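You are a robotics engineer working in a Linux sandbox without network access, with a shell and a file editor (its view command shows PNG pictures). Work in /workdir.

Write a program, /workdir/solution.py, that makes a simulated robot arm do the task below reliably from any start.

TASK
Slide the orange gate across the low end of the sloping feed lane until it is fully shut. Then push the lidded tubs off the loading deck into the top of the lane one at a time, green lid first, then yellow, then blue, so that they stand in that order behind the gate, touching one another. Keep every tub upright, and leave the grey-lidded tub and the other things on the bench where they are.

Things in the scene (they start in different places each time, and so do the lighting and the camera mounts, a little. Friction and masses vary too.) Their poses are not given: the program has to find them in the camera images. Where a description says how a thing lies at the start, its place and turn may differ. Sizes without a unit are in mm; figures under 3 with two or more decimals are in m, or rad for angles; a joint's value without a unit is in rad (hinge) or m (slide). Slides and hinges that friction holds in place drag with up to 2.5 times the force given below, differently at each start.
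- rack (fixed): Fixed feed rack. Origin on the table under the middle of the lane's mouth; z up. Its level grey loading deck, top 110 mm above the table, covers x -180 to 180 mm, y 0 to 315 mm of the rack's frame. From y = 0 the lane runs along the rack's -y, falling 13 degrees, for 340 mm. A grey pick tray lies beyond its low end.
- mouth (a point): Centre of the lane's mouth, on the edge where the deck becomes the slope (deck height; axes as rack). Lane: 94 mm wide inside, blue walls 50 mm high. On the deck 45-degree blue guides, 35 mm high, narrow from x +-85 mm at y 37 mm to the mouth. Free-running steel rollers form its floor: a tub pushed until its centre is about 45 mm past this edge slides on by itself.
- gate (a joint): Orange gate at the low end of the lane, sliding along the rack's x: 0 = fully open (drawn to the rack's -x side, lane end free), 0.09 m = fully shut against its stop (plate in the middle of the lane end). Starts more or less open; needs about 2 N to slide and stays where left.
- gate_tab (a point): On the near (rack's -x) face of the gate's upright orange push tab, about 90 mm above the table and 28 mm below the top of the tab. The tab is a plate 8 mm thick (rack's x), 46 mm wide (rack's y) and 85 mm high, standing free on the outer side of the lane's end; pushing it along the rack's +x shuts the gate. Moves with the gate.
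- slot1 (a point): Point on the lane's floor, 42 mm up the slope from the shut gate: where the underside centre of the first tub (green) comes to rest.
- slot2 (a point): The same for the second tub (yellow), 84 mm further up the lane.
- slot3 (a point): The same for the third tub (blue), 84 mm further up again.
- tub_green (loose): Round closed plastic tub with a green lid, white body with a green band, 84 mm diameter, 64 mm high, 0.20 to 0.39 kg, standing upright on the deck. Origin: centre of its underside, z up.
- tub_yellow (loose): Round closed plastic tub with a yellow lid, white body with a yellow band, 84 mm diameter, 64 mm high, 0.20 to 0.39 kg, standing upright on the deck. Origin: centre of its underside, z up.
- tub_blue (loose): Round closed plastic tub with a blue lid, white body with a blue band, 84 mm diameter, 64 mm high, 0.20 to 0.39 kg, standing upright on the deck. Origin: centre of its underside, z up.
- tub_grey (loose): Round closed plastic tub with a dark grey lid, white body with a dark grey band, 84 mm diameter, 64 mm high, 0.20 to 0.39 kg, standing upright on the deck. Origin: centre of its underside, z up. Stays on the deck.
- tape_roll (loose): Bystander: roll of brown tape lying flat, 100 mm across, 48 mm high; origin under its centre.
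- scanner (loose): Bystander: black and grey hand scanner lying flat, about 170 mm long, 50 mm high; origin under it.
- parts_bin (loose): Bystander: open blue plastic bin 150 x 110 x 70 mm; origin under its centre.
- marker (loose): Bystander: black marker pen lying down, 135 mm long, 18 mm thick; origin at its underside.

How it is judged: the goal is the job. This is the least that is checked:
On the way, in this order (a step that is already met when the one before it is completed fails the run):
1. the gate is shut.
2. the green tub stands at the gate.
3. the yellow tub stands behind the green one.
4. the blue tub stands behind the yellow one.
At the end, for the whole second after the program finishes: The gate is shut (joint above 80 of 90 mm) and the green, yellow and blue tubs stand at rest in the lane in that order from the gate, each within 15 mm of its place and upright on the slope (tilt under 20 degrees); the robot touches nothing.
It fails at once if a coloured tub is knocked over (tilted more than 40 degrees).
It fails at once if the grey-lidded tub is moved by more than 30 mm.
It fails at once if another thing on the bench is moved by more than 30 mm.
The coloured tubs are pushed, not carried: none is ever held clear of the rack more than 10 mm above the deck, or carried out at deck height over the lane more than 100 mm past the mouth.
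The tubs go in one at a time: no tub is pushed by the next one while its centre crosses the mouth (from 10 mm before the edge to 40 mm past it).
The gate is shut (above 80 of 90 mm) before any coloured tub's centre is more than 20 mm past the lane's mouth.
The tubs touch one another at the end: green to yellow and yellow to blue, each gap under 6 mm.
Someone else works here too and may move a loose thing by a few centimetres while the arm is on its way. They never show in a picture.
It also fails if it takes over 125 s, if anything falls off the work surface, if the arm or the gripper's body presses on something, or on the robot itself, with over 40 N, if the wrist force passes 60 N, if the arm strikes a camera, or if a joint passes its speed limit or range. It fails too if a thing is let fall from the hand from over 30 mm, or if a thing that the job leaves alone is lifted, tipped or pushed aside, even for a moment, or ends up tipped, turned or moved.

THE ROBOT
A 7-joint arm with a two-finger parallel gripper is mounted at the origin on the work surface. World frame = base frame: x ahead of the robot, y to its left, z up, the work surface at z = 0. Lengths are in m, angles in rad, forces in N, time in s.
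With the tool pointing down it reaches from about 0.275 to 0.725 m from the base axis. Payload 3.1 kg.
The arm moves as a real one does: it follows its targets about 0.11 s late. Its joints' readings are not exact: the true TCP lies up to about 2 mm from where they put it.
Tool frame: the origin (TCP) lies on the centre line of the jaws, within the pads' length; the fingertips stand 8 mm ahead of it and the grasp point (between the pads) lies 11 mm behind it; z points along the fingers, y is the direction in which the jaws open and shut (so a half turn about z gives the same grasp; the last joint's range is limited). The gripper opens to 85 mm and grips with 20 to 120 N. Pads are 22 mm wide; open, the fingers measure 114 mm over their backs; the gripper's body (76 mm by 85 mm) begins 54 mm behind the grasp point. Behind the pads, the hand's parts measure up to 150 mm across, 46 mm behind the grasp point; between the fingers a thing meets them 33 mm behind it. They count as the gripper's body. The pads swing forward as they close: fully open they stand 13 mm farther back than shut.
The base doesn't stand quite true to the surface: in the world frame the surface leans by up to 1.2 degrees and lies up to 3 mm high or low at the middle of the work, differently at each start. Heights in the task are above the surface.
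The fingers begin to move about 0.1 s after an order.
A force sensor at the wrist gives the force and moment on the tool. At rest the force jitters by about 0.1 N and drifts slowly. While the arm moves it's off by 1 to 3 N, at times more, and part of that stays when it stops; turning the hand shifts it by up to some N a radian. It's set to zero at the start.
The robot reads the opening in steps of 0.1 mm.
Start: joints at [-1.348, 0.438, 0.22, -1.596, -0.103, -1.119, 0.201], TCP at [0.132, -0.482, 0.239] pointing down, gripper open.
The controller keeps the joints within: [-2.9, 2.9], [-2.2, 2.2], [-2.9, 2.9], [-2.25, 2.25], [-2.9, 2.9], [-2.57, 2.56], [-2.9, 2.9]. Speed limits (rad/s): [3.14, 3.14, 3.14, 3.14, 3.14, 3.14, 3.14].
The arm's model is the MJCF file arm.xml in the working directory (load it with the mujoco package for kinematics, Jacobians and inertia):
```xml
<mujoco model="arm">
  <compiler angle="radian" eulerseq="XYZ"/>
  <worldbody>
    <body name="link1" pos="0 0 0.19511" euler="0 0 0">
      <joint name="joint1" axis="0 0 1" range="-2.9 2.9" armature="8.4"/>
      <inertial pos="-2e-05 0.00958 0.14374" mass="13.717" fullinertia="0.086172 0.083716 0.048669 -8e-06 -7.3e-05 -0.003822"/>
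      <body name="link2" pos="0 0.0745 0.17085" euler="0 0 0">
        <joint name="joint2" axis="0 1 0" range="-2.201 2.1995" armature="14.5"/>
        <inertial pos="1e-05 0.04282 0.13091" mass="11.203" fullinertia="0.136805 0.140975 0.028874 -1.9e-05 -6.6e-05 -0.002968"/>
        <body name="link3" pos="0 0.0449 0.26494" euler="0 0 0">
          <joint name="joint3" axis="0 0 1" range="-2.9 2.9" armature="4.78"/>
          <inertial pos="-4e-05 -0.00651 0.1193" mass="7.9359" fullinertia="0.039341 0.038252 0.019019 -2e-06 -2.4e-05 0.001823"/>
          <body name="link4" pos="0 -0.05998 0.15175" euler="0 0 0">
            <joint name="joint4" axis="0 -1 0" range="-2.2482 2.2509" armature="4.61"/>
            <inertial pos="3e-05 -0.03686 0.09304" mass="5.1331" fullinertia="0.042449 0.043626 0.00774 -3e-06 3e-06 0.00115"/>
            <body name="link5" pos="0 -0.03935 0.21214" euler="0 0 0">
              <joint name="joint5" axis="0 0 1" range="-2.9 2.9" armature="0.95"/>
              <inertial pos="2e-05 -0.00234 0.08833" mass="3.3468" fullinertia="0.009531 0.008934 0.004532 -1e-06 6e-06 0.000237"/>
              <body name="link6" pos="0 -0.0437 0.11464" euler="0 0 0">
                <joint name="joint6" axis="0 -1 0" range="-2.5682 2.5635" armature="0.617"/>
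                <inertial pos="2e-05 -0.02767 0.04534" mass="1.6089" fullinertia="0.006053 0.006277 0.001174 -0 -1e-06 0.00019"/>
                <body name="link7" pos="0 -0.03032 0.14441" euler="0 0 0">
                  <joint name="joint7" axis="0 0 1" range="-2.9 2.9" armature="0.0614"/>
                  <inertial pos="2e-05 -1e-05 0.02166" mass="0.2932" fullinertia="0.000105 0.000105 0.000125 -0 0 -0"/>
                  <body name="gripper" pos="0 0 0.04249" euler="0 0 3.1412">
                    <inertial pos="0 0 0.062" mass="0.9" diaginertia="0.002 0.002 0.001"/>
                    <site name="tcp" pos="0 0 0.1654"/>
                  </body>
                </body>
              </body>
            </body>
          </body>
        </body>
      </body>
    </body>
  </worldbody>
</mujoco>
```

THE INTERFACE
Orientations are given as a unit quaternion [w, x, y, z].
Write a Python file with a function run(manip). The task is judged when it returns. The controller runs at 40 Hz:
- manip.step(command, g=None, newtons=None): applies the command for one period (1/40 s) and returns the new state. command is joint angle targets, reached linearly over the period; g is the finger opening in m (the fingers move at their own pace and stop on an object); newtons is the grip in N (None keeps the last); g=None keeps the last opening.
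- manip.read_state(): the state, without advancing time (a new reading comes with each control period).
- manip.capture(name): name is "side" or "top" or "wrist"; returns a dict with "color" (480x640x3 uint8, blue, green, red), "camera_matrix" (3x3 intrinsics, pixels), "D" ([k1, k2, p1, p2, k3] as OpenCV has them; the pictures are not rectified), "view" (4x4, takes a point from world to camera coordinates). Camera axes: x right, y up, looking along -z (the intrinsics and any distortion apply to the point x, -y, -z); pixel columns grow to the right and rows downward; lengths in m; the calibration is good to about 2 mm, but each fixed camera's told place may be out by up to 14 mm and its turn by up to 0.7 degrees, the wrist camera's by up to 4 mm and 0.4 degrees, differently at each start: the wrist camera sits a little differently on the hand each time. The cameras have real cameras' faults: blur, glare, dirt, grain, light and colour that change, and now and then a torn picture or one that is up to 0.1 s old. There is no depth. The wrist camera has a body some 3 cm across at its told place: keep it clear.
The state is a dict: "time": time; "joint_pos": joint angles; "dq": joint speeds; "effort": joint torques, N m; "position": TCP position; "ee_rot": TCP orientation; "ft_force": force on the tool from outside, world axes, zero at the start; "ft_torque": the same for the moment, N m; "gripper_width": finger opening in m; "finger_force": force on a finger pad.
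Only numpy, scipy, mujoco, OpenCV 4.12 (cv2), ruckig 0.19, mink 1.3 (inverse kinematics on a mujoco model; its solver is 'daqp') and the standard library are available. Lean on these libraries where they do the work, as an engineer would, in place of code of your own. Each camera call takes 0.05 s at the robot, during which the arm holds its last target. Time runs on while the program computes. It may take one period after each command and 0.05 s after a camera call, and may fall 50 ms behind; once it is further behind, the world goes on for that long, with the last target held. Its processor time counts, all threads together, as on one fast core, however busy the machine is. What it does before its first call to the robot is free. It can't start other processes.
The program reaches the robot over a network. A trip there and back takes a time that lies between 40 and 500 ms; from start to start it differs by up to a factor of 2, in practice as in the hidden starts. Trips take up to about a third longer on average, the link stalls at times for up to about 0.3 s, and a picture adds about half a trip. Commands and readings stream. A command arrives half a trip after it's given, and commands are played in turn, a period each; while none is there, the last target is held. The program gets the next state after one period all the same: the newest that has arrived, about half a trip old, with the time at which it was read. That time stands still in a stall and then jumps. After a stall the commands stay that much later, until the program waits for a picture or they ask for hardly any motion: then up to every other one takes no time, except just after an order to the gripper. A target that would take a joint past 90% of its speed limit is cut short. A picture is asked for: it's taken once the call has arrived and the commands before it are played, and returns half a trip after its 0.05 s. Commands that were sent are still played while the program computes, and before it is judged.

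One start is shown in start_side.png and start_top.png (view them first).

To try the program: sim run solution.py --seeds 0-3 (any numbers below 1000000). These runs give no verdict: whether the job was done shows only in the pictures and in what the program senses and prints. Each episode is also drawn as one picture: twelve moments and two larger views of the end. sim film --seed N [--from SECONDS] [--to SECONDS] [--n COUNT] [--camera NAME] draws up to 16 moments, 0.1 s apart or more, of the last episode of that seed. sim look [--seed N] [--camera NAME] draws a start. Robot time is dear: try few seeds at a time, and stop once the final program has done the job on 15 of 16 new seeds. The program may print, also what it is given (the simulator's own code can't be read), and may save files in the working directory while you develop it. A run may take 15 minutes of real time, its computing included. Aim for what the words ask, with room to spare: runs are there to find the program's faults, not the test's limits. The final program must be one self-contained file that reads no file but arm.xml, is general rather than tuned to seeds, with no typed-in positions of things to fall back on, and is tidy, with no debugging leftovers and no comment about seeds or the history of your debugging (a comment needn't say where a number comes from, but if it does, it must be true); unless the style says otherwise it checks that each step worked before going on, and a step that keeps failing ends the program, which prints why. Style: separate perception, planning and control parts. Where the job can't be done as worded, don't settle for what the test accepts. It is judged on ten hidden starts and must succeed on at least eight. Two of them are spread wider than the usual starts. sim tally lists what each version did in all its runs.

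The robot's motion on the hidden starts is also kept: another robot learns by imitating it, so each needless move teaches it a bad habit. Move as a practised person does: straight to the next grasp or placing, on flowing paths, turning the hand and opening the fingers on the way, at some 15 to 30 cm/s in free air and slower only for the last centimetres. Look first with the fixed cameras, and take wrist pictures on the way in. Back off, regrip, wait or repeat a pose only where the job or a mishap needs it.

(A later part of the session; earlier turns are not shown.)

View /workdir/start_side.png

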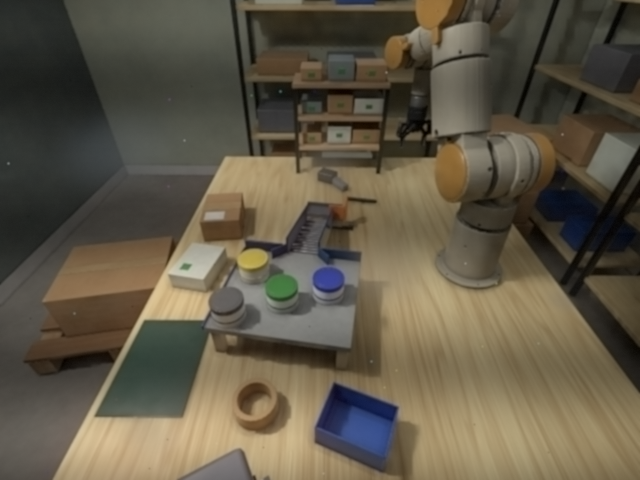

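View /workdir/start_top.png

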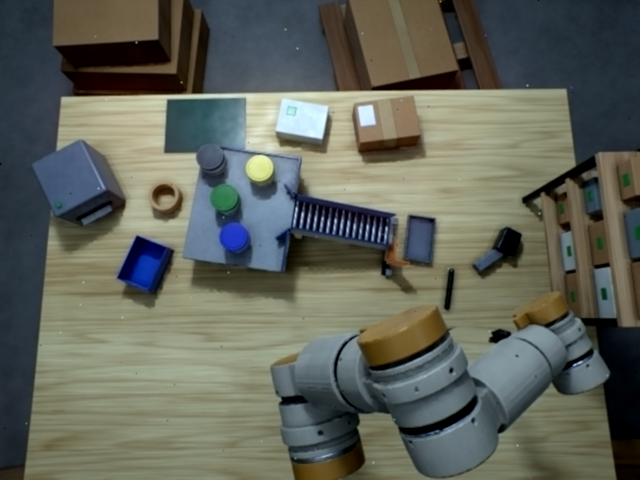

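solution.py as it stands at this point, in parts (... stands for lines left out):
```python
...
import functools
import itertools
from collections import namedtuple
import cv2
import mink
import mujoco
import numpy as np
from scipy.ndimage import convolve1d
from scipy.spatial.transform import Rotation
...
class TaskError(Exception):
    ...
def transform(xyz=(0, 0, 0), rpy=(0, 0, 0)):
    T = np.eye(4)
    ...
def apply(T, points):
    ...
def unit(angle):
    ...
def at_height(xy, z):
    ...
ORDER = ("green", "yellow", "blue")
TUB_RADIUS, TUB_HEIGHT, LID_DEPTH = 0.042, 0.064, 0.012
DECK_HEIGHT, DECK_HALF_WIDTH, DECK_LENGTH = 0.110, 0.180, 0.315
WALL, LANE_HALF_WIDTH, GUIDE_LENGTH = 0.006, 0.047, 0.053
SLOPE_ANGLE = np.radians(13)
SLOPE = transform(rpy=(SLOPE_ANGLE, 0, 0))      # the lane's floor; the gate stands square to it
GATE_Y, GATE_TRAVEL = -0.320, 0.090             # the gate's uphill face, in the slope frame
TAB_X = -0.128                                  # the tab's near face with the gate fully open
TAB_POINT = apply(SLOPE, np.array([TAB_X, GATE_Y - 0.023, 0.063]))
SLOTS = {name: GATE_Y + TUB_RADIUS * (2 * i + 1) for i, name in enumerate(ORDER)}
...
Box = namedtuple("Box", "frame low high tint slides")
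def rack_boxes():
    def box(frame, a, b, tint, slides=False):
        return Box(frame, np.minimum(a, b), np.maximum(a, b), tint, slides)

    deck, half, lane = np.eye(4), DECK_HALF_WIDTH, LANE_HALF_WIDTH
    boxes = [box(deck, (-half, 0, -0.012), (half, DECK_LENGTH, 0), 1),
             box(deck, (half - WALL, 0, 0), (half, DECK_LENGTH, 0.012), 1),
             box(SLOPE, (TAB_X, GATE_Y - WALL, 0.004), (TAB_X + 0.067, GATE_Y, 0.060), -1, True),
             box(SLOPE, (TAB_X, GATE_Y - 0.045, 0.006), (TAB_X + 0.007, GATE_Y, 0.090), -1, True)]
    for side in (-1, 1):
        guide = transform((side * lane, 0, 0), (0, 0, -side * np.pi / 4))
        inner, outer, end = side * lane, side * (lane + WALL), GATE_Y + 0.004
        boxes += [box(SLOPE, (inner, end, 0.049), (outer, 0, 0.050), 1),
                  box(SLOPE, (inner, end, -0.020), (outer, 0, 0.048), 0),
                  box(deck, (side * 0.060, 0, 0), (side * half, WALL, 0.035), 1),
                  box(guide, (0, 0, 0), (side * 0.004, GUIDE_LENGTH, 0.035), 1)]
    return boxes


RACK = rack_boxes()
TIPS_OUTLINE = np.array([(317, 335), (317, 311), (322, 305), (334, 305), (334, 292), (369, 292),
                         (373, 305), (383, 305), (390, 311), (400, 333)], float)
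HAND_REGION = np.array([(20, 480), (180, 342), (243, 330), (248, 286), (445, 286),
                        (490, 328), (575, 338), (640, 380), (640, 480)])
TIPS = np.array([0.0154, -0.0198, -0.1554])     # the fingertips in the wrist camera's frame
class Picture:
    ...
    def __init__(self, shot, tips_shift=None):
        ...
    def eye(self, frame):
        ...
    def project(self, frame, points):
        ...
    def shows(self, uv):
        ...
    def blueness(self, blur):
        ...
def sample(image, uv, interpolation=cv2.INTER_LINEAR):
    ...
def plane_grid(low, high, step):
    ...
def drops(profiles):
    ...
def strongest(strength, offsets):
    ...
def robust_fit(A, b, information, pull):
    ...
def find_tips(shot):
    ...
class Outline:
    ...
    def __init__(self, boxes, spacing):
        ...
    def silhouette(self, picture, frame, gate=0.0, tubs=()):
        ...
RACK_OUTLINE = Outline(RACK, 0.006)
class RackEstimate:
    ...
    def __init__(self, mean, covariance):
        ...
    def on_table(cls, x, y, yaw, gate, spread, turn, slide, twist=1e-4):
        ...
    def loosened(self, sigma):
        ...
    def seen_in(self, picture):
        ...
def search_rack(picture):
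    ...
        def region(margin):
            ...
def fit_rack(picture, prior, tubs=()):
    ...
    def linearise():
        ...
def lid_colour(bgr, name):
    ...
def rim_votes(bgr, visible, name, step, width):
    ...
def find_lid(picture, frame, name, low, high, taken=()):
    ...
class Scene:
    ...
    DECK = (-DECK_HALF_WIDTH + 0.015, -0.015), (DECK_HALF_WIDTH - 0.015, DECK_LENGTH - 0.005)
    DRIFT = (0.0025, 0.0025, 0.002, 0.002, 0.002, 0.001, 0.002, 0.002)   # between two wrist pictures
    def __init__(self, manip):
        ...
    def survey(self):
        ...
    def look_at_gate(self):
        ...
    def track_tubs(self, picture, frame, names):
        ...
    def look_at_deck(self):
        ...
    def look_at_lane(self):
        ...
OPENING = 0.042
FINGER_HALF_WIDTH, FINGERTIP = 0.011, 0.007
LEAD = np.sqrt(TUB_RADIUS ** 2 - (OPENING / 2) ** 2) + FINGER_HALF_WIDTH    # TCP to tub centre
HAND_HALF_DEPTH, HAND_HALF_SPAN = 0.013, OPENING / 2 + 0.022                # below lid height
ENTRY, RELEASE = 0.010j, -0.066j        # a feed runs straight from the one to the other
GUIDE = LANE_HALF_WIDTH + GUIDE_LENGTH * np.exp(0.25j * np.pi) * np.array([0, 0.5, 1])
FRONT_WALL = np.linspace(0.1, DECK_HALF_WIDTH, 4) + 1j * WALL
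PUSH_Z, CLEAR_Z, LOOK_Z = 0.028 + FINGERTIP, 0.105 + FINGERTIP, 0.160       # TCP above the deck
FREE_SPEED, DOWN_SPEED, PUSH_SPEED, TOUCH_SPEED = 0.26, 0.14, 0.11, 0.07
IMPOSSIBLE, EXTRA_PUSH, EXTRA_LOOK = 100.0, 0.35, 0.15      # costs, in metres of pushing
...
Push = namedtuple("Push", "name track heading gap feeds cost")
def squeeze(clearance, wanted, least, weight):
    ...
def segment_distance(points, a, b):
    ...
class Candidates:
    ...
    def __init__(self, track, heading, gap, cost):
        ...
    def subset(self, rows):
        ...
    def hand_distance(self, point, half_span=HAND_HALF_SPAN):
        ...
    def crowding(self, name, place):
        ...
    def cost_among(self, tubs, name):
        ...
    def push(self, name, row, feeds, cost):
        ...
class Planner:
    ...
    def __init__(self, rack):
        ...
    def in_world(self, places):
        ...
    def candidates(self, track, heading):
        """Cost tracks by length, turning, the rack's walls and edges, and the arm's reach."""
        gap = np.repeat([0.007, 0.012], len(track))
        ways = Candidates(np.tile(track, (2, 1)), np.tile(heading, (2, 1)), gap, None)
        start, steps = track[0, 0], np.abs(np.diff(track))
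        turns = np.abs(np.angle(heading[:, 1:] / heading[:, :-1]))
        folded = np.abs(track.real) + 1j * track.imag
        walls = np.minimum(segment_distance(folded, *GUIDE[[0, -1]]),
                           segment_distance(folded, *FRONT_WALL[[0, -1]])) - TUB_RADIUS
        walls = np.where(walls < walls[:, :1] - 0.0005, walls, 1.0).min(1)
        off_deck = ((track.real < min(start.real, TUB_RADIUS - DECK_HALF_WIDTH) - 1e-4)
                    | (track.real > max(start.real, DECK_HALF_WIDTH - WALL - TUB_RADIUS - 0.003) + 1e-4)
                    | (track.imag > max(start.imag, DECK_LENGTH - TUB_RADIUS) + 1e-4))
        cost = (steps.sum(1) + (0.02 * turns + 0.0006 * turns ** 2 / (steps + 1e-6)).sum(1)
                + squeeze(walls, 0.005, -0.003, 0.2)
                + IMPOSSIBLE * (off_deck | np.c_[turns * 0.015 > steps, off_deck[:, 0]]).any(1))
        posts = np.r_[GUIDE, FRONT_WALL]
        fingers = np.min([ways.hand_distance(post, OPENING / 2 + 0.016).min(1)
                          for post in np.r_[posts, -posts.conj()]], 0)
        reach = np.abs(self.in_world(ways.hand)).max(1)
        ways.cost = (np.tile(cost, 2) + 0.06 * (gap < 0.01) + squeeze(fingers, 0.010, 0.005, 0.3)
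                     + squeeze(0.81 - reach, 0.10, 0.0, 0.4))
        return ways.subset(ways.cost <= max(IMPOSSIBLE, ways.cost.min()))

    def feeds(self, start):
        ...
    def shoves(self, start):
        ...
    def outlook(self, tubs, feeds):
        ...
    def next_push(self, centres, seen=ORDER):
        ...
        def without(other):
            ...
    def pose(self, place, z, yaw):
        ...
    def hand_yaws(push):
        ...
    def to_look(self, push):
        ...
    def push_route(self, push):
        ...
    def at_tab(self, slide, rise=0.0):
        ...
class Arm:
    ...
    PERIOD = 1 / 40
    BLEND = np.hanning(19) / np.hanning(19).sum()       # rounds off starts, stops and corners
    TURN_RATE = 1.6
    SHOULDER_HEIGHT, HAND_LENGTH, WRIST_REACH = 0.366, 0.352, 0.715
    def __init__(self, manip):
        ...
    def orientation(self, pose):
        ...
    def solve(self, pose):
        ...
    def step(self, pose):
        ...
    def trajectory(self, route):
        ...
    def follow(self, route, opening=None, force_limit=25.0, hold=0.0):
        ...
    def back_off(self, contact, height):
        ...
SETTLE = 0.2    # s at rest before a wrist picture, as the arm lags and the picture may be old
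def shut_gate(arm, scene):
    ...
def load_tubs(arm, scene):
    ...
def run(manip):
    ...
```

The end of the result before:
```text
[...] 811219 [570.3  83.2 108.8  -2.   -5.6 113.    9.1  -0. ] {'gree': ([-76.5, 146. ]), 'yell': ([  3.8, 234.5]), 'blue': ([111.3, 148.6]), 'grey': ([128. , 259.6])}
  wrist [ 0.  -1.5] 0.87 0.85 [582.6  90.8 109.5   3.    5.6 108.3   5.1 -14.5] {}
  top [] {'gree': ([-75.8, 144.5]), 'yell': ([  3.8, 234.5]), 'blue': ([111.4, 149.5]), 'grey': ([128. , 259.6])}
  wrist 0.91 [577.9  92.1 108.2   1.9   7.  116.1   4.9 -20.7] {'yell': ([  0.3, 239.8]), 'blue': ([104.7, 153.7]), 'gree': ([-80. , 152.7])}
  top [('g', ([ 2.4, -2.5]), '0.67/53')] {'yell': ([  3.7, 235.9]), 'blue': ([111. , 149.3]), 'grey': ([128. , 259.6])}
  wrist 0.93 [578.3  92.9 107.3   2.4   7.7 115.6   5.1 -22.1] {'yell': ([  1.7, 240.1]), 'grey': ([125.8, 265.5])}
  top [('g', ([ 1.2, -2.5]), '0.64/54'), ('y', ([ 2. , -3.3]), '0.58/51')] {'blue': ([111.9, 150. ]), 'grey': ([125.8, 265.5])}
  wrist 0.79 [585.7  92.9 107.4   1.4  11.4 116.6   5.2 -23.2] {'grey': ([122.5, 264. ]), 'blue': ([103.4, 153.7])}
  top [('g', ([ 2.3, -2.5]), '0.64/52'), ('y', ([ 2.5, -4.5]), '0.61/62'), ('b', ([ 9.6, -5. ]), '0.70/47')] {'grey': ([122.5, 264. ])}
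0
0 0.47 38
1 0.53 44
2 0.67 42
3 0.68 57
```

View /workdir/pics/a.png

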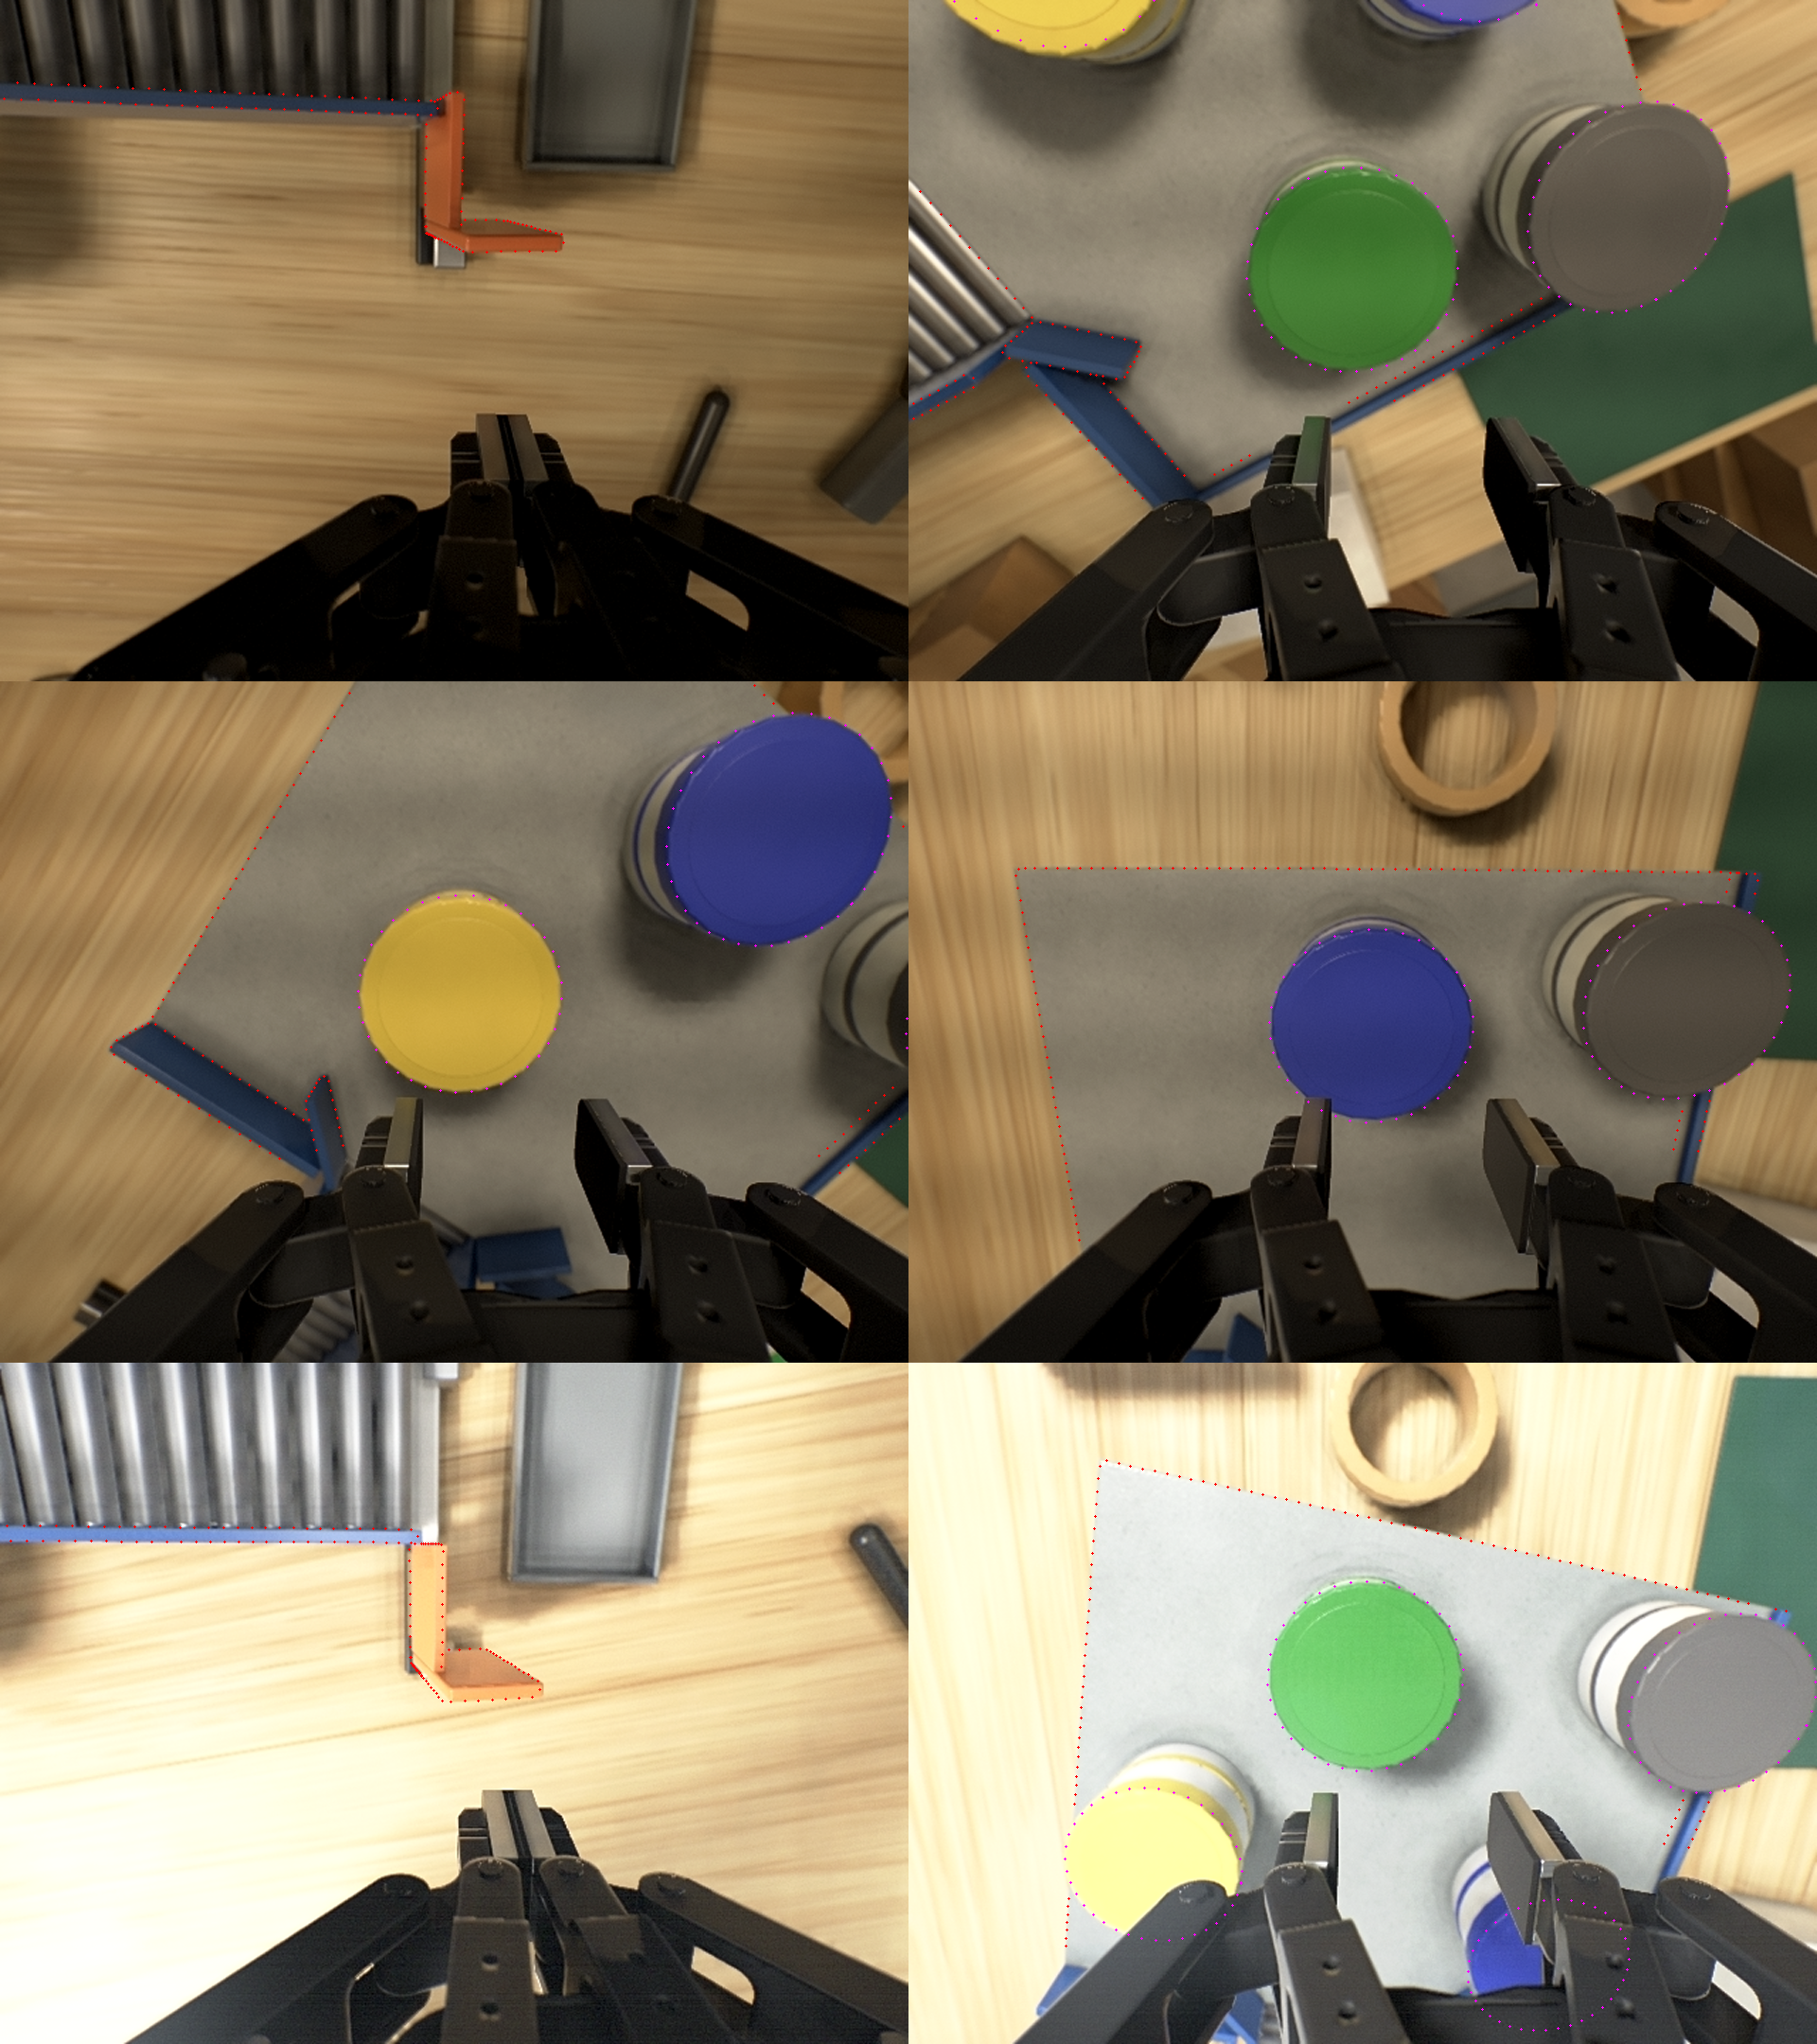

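```bash
cd /workdir; sed -i 's/box(deck, (half - WALL, 0, 0), (half, DECK_LENGTH, 0.012), 1)/box(deck, (half, 0, 0), (half + WALL, DECK_LENGTH, 0.004), 1)/; s/DECK_HALF_WIDTH - WALL - TUB_RADIUS - 0.003/DECK_HALF_WIDTH - TUB_RADIUS - 0.005/' solution.py
export OMP_NUM_THREADS=1; python rep.py 811219 574939 779216 173840 507434  | sed 's/array//g' | grep -v top
```

View /workdir/pics/a.png

```text
811219 [570.2  83.3 107.8  -3.2  -4.1 113.9   9.   -0. ] {'gree': ([-75.9, 146.3]), 'yell': ([  4.4, 234.6]), 'blue': ([112.4, 148.5]), 'grey': ([128.8, 259.7])}
  wrist [ 0.  -1.5] 0.87 0.85 [582.4  90.9 109.5   3.    5.7 109.    5.1 -14.9] {}
  wrist 0.93 [577.9  92.3 107.9   0.8   9.5 116.6   4.9 -20.3] {'gree': ([-80. , 152.4]), 'blue': ([105.1, 153.3]), 'yell': ([  0.6, 239.6])}
  wrist 0.94 [578.5  93.  107.3   1.6  10.6 115.9   5.1 -21.9] {'grey': ([125.8, 265.3]), 'yell': ([  1.3, 240. ])}
  wrist 0.73 [580.4  92.3 107.1   2.8  11.9 115.9   5.1 -22. ] {'grey': ([127.8, 264.2]), 'blue': ([108.6, 153.8])}
574939 [575.9  60.5 110.8   3.7   3.   44.4  17.5   0. ] {'gree': ([ 91.7, 157.2]), 'yell': ([-62.9, 130.6]), 'blue': ([ -3.9, 255.1]), 'grey': ([126.3, 264.7])}
  wrist [ 1.  -0.5] 0.88 0.82 [596.7  52.4 110.4   3.3   1.2  41.1  16.9 -15.7] {}
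  wrist 0.68 [589.1  54.3 115.5  11.3  -4.5  51.8  17.5 -30.7] {'gree': ([ 90.6, 154.2]), 'grey': ([124.7, 262.5])}
  wrist 0.76 [590.3  55.2 116.2  14.4  -8.1  52.2  17.1 -29.1] {'blue': ([ -5.2, 252.1]), 'yell': ([-63.1, 129.7])}
  wrist 0.92 [592.4  55.3 115.4  15.5  -9.6  52.   16.9 -26.9] {'grey': ([124.5, 264.5]), 'blue': ([ -4.1, 252.6])}
779216 [ 565.8  104.9  111.2   -0.3    2.4 -187.6   11.4    0. ] {'gree': ([-33.4, 248.4]), 'yell': ([-116.1,  134.8]), 'blue': ([ 93.1, 115.5]), 'grey': ([127.5, 264.3])}
  wrist [5.5 9. ] 0.83 0.73 [ 560.1  103.2  109.5    1.5    1.2 -192.     7.6   -8.7] {}
  wrist 0.88 [ 553.7  106.2  114.    10.     3.9 -179.6    7.6  -19. ] {'gree': ([-34.3, 246.8]), 'grey': ([123.8, 266.8]), 'yell': ([-114.2,  136. ])}
  wrist 0.77 [ 552.4  105.4  113.9    9.1    4.5 -179.7    7.7  -18.9] {'yell': ([-115.8,  135.3])}
  wrist 0.57 [ 554.6  106.5  114.6   10.3    3.1 -179.     7.6  -20.7] {'blue': ([ 93.1, 117. ])}
173840 [587.6 -23.7 109.    6.2   4.3  23.5  11.3   0. ] {'gree': ([ -7.1, 241.7]), 'yell': ([-58.8, 132.5]), 'blue': ([ 77.2, 132.4]), 'grey': ([122.8, 270.5])}
  wrist [ 4.5 -6. ] 0.93 0.9 [597.7 -19.2 107.1   7.4   2.2  22.6  11.7  -5.2] {}
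  wrist 0.84 [591.2 -17.3 108.1  14.6   0.6  32.7  11.5 -15.5] {'gree': ([ -6.8, 241.5]), 'blue': ([ 79.5, 130.2]), 'yell': ([-59.3, 130.5])}
  wrist 0.84 [589.9 -16.1 108.2  15.3   0.9  33.4  11.4 -15.9] {'gree': ([ -7.2, 241. ]), 'grey': ([123.5, 269.7])}
  wrist 0.91 [588.8 -17.2 107.4  20.6   0.3  33.   11.3 -17.5] {'yell': ([-114. ,  118.7])}
  wrist 0.77 [591.  -16.3 107.1  20.9  -0.3  33.5  11.2 -17.3] {'blue': ([ 78.2, 131. ])}
507434 [542.2  89.9 106.5  -1.4  -1.3 -13.6  27.6  -0. ] {'gree': ([ 97. , 128.1]), 'yell': ([-40.4, 114.6]), 'blue': ([  6.4, 225.7]), 'grey': ([121.8, 271.5])}
  wrist [ 4. 11.] 0.87 0.91 [545.2  85.  111.6   0.4  -0.7 -13.7  22.1  -1.9] {}
  wrist 0.71 [534.2  87.9 114.5   8.5 -14.1   0.3  22.4 -23.8] {'gree': ([100.7, 125.1]), 'blue': ([ 10.4, 223.6]), 'yell': ([-38.9, 113.9])}
  wrist 0.74 [536.7  88.6 113.8   8.8 -15.5   0.5  22.3 -22.3] {'gree': ([102.4, 126.5]), 'blue': ([ 12.7, 224.9]), 'yell': ([-60.4, 127.8])}
  wrist 0.88 [534.4  88.3 114.3   8.9 -18.1   0.6  22.2 -22.9] {'blue': ([ 10.8, 224.7]), 'yell': ([-63.2, 127.8])}
  wrist 0.88 [535.7  89.  113.8   8.3 -19.2   0.8  22.2 -21.2] {'grey': ([125.5, 269.8]), 'blue': ([ 12.4, 225. ])}
```

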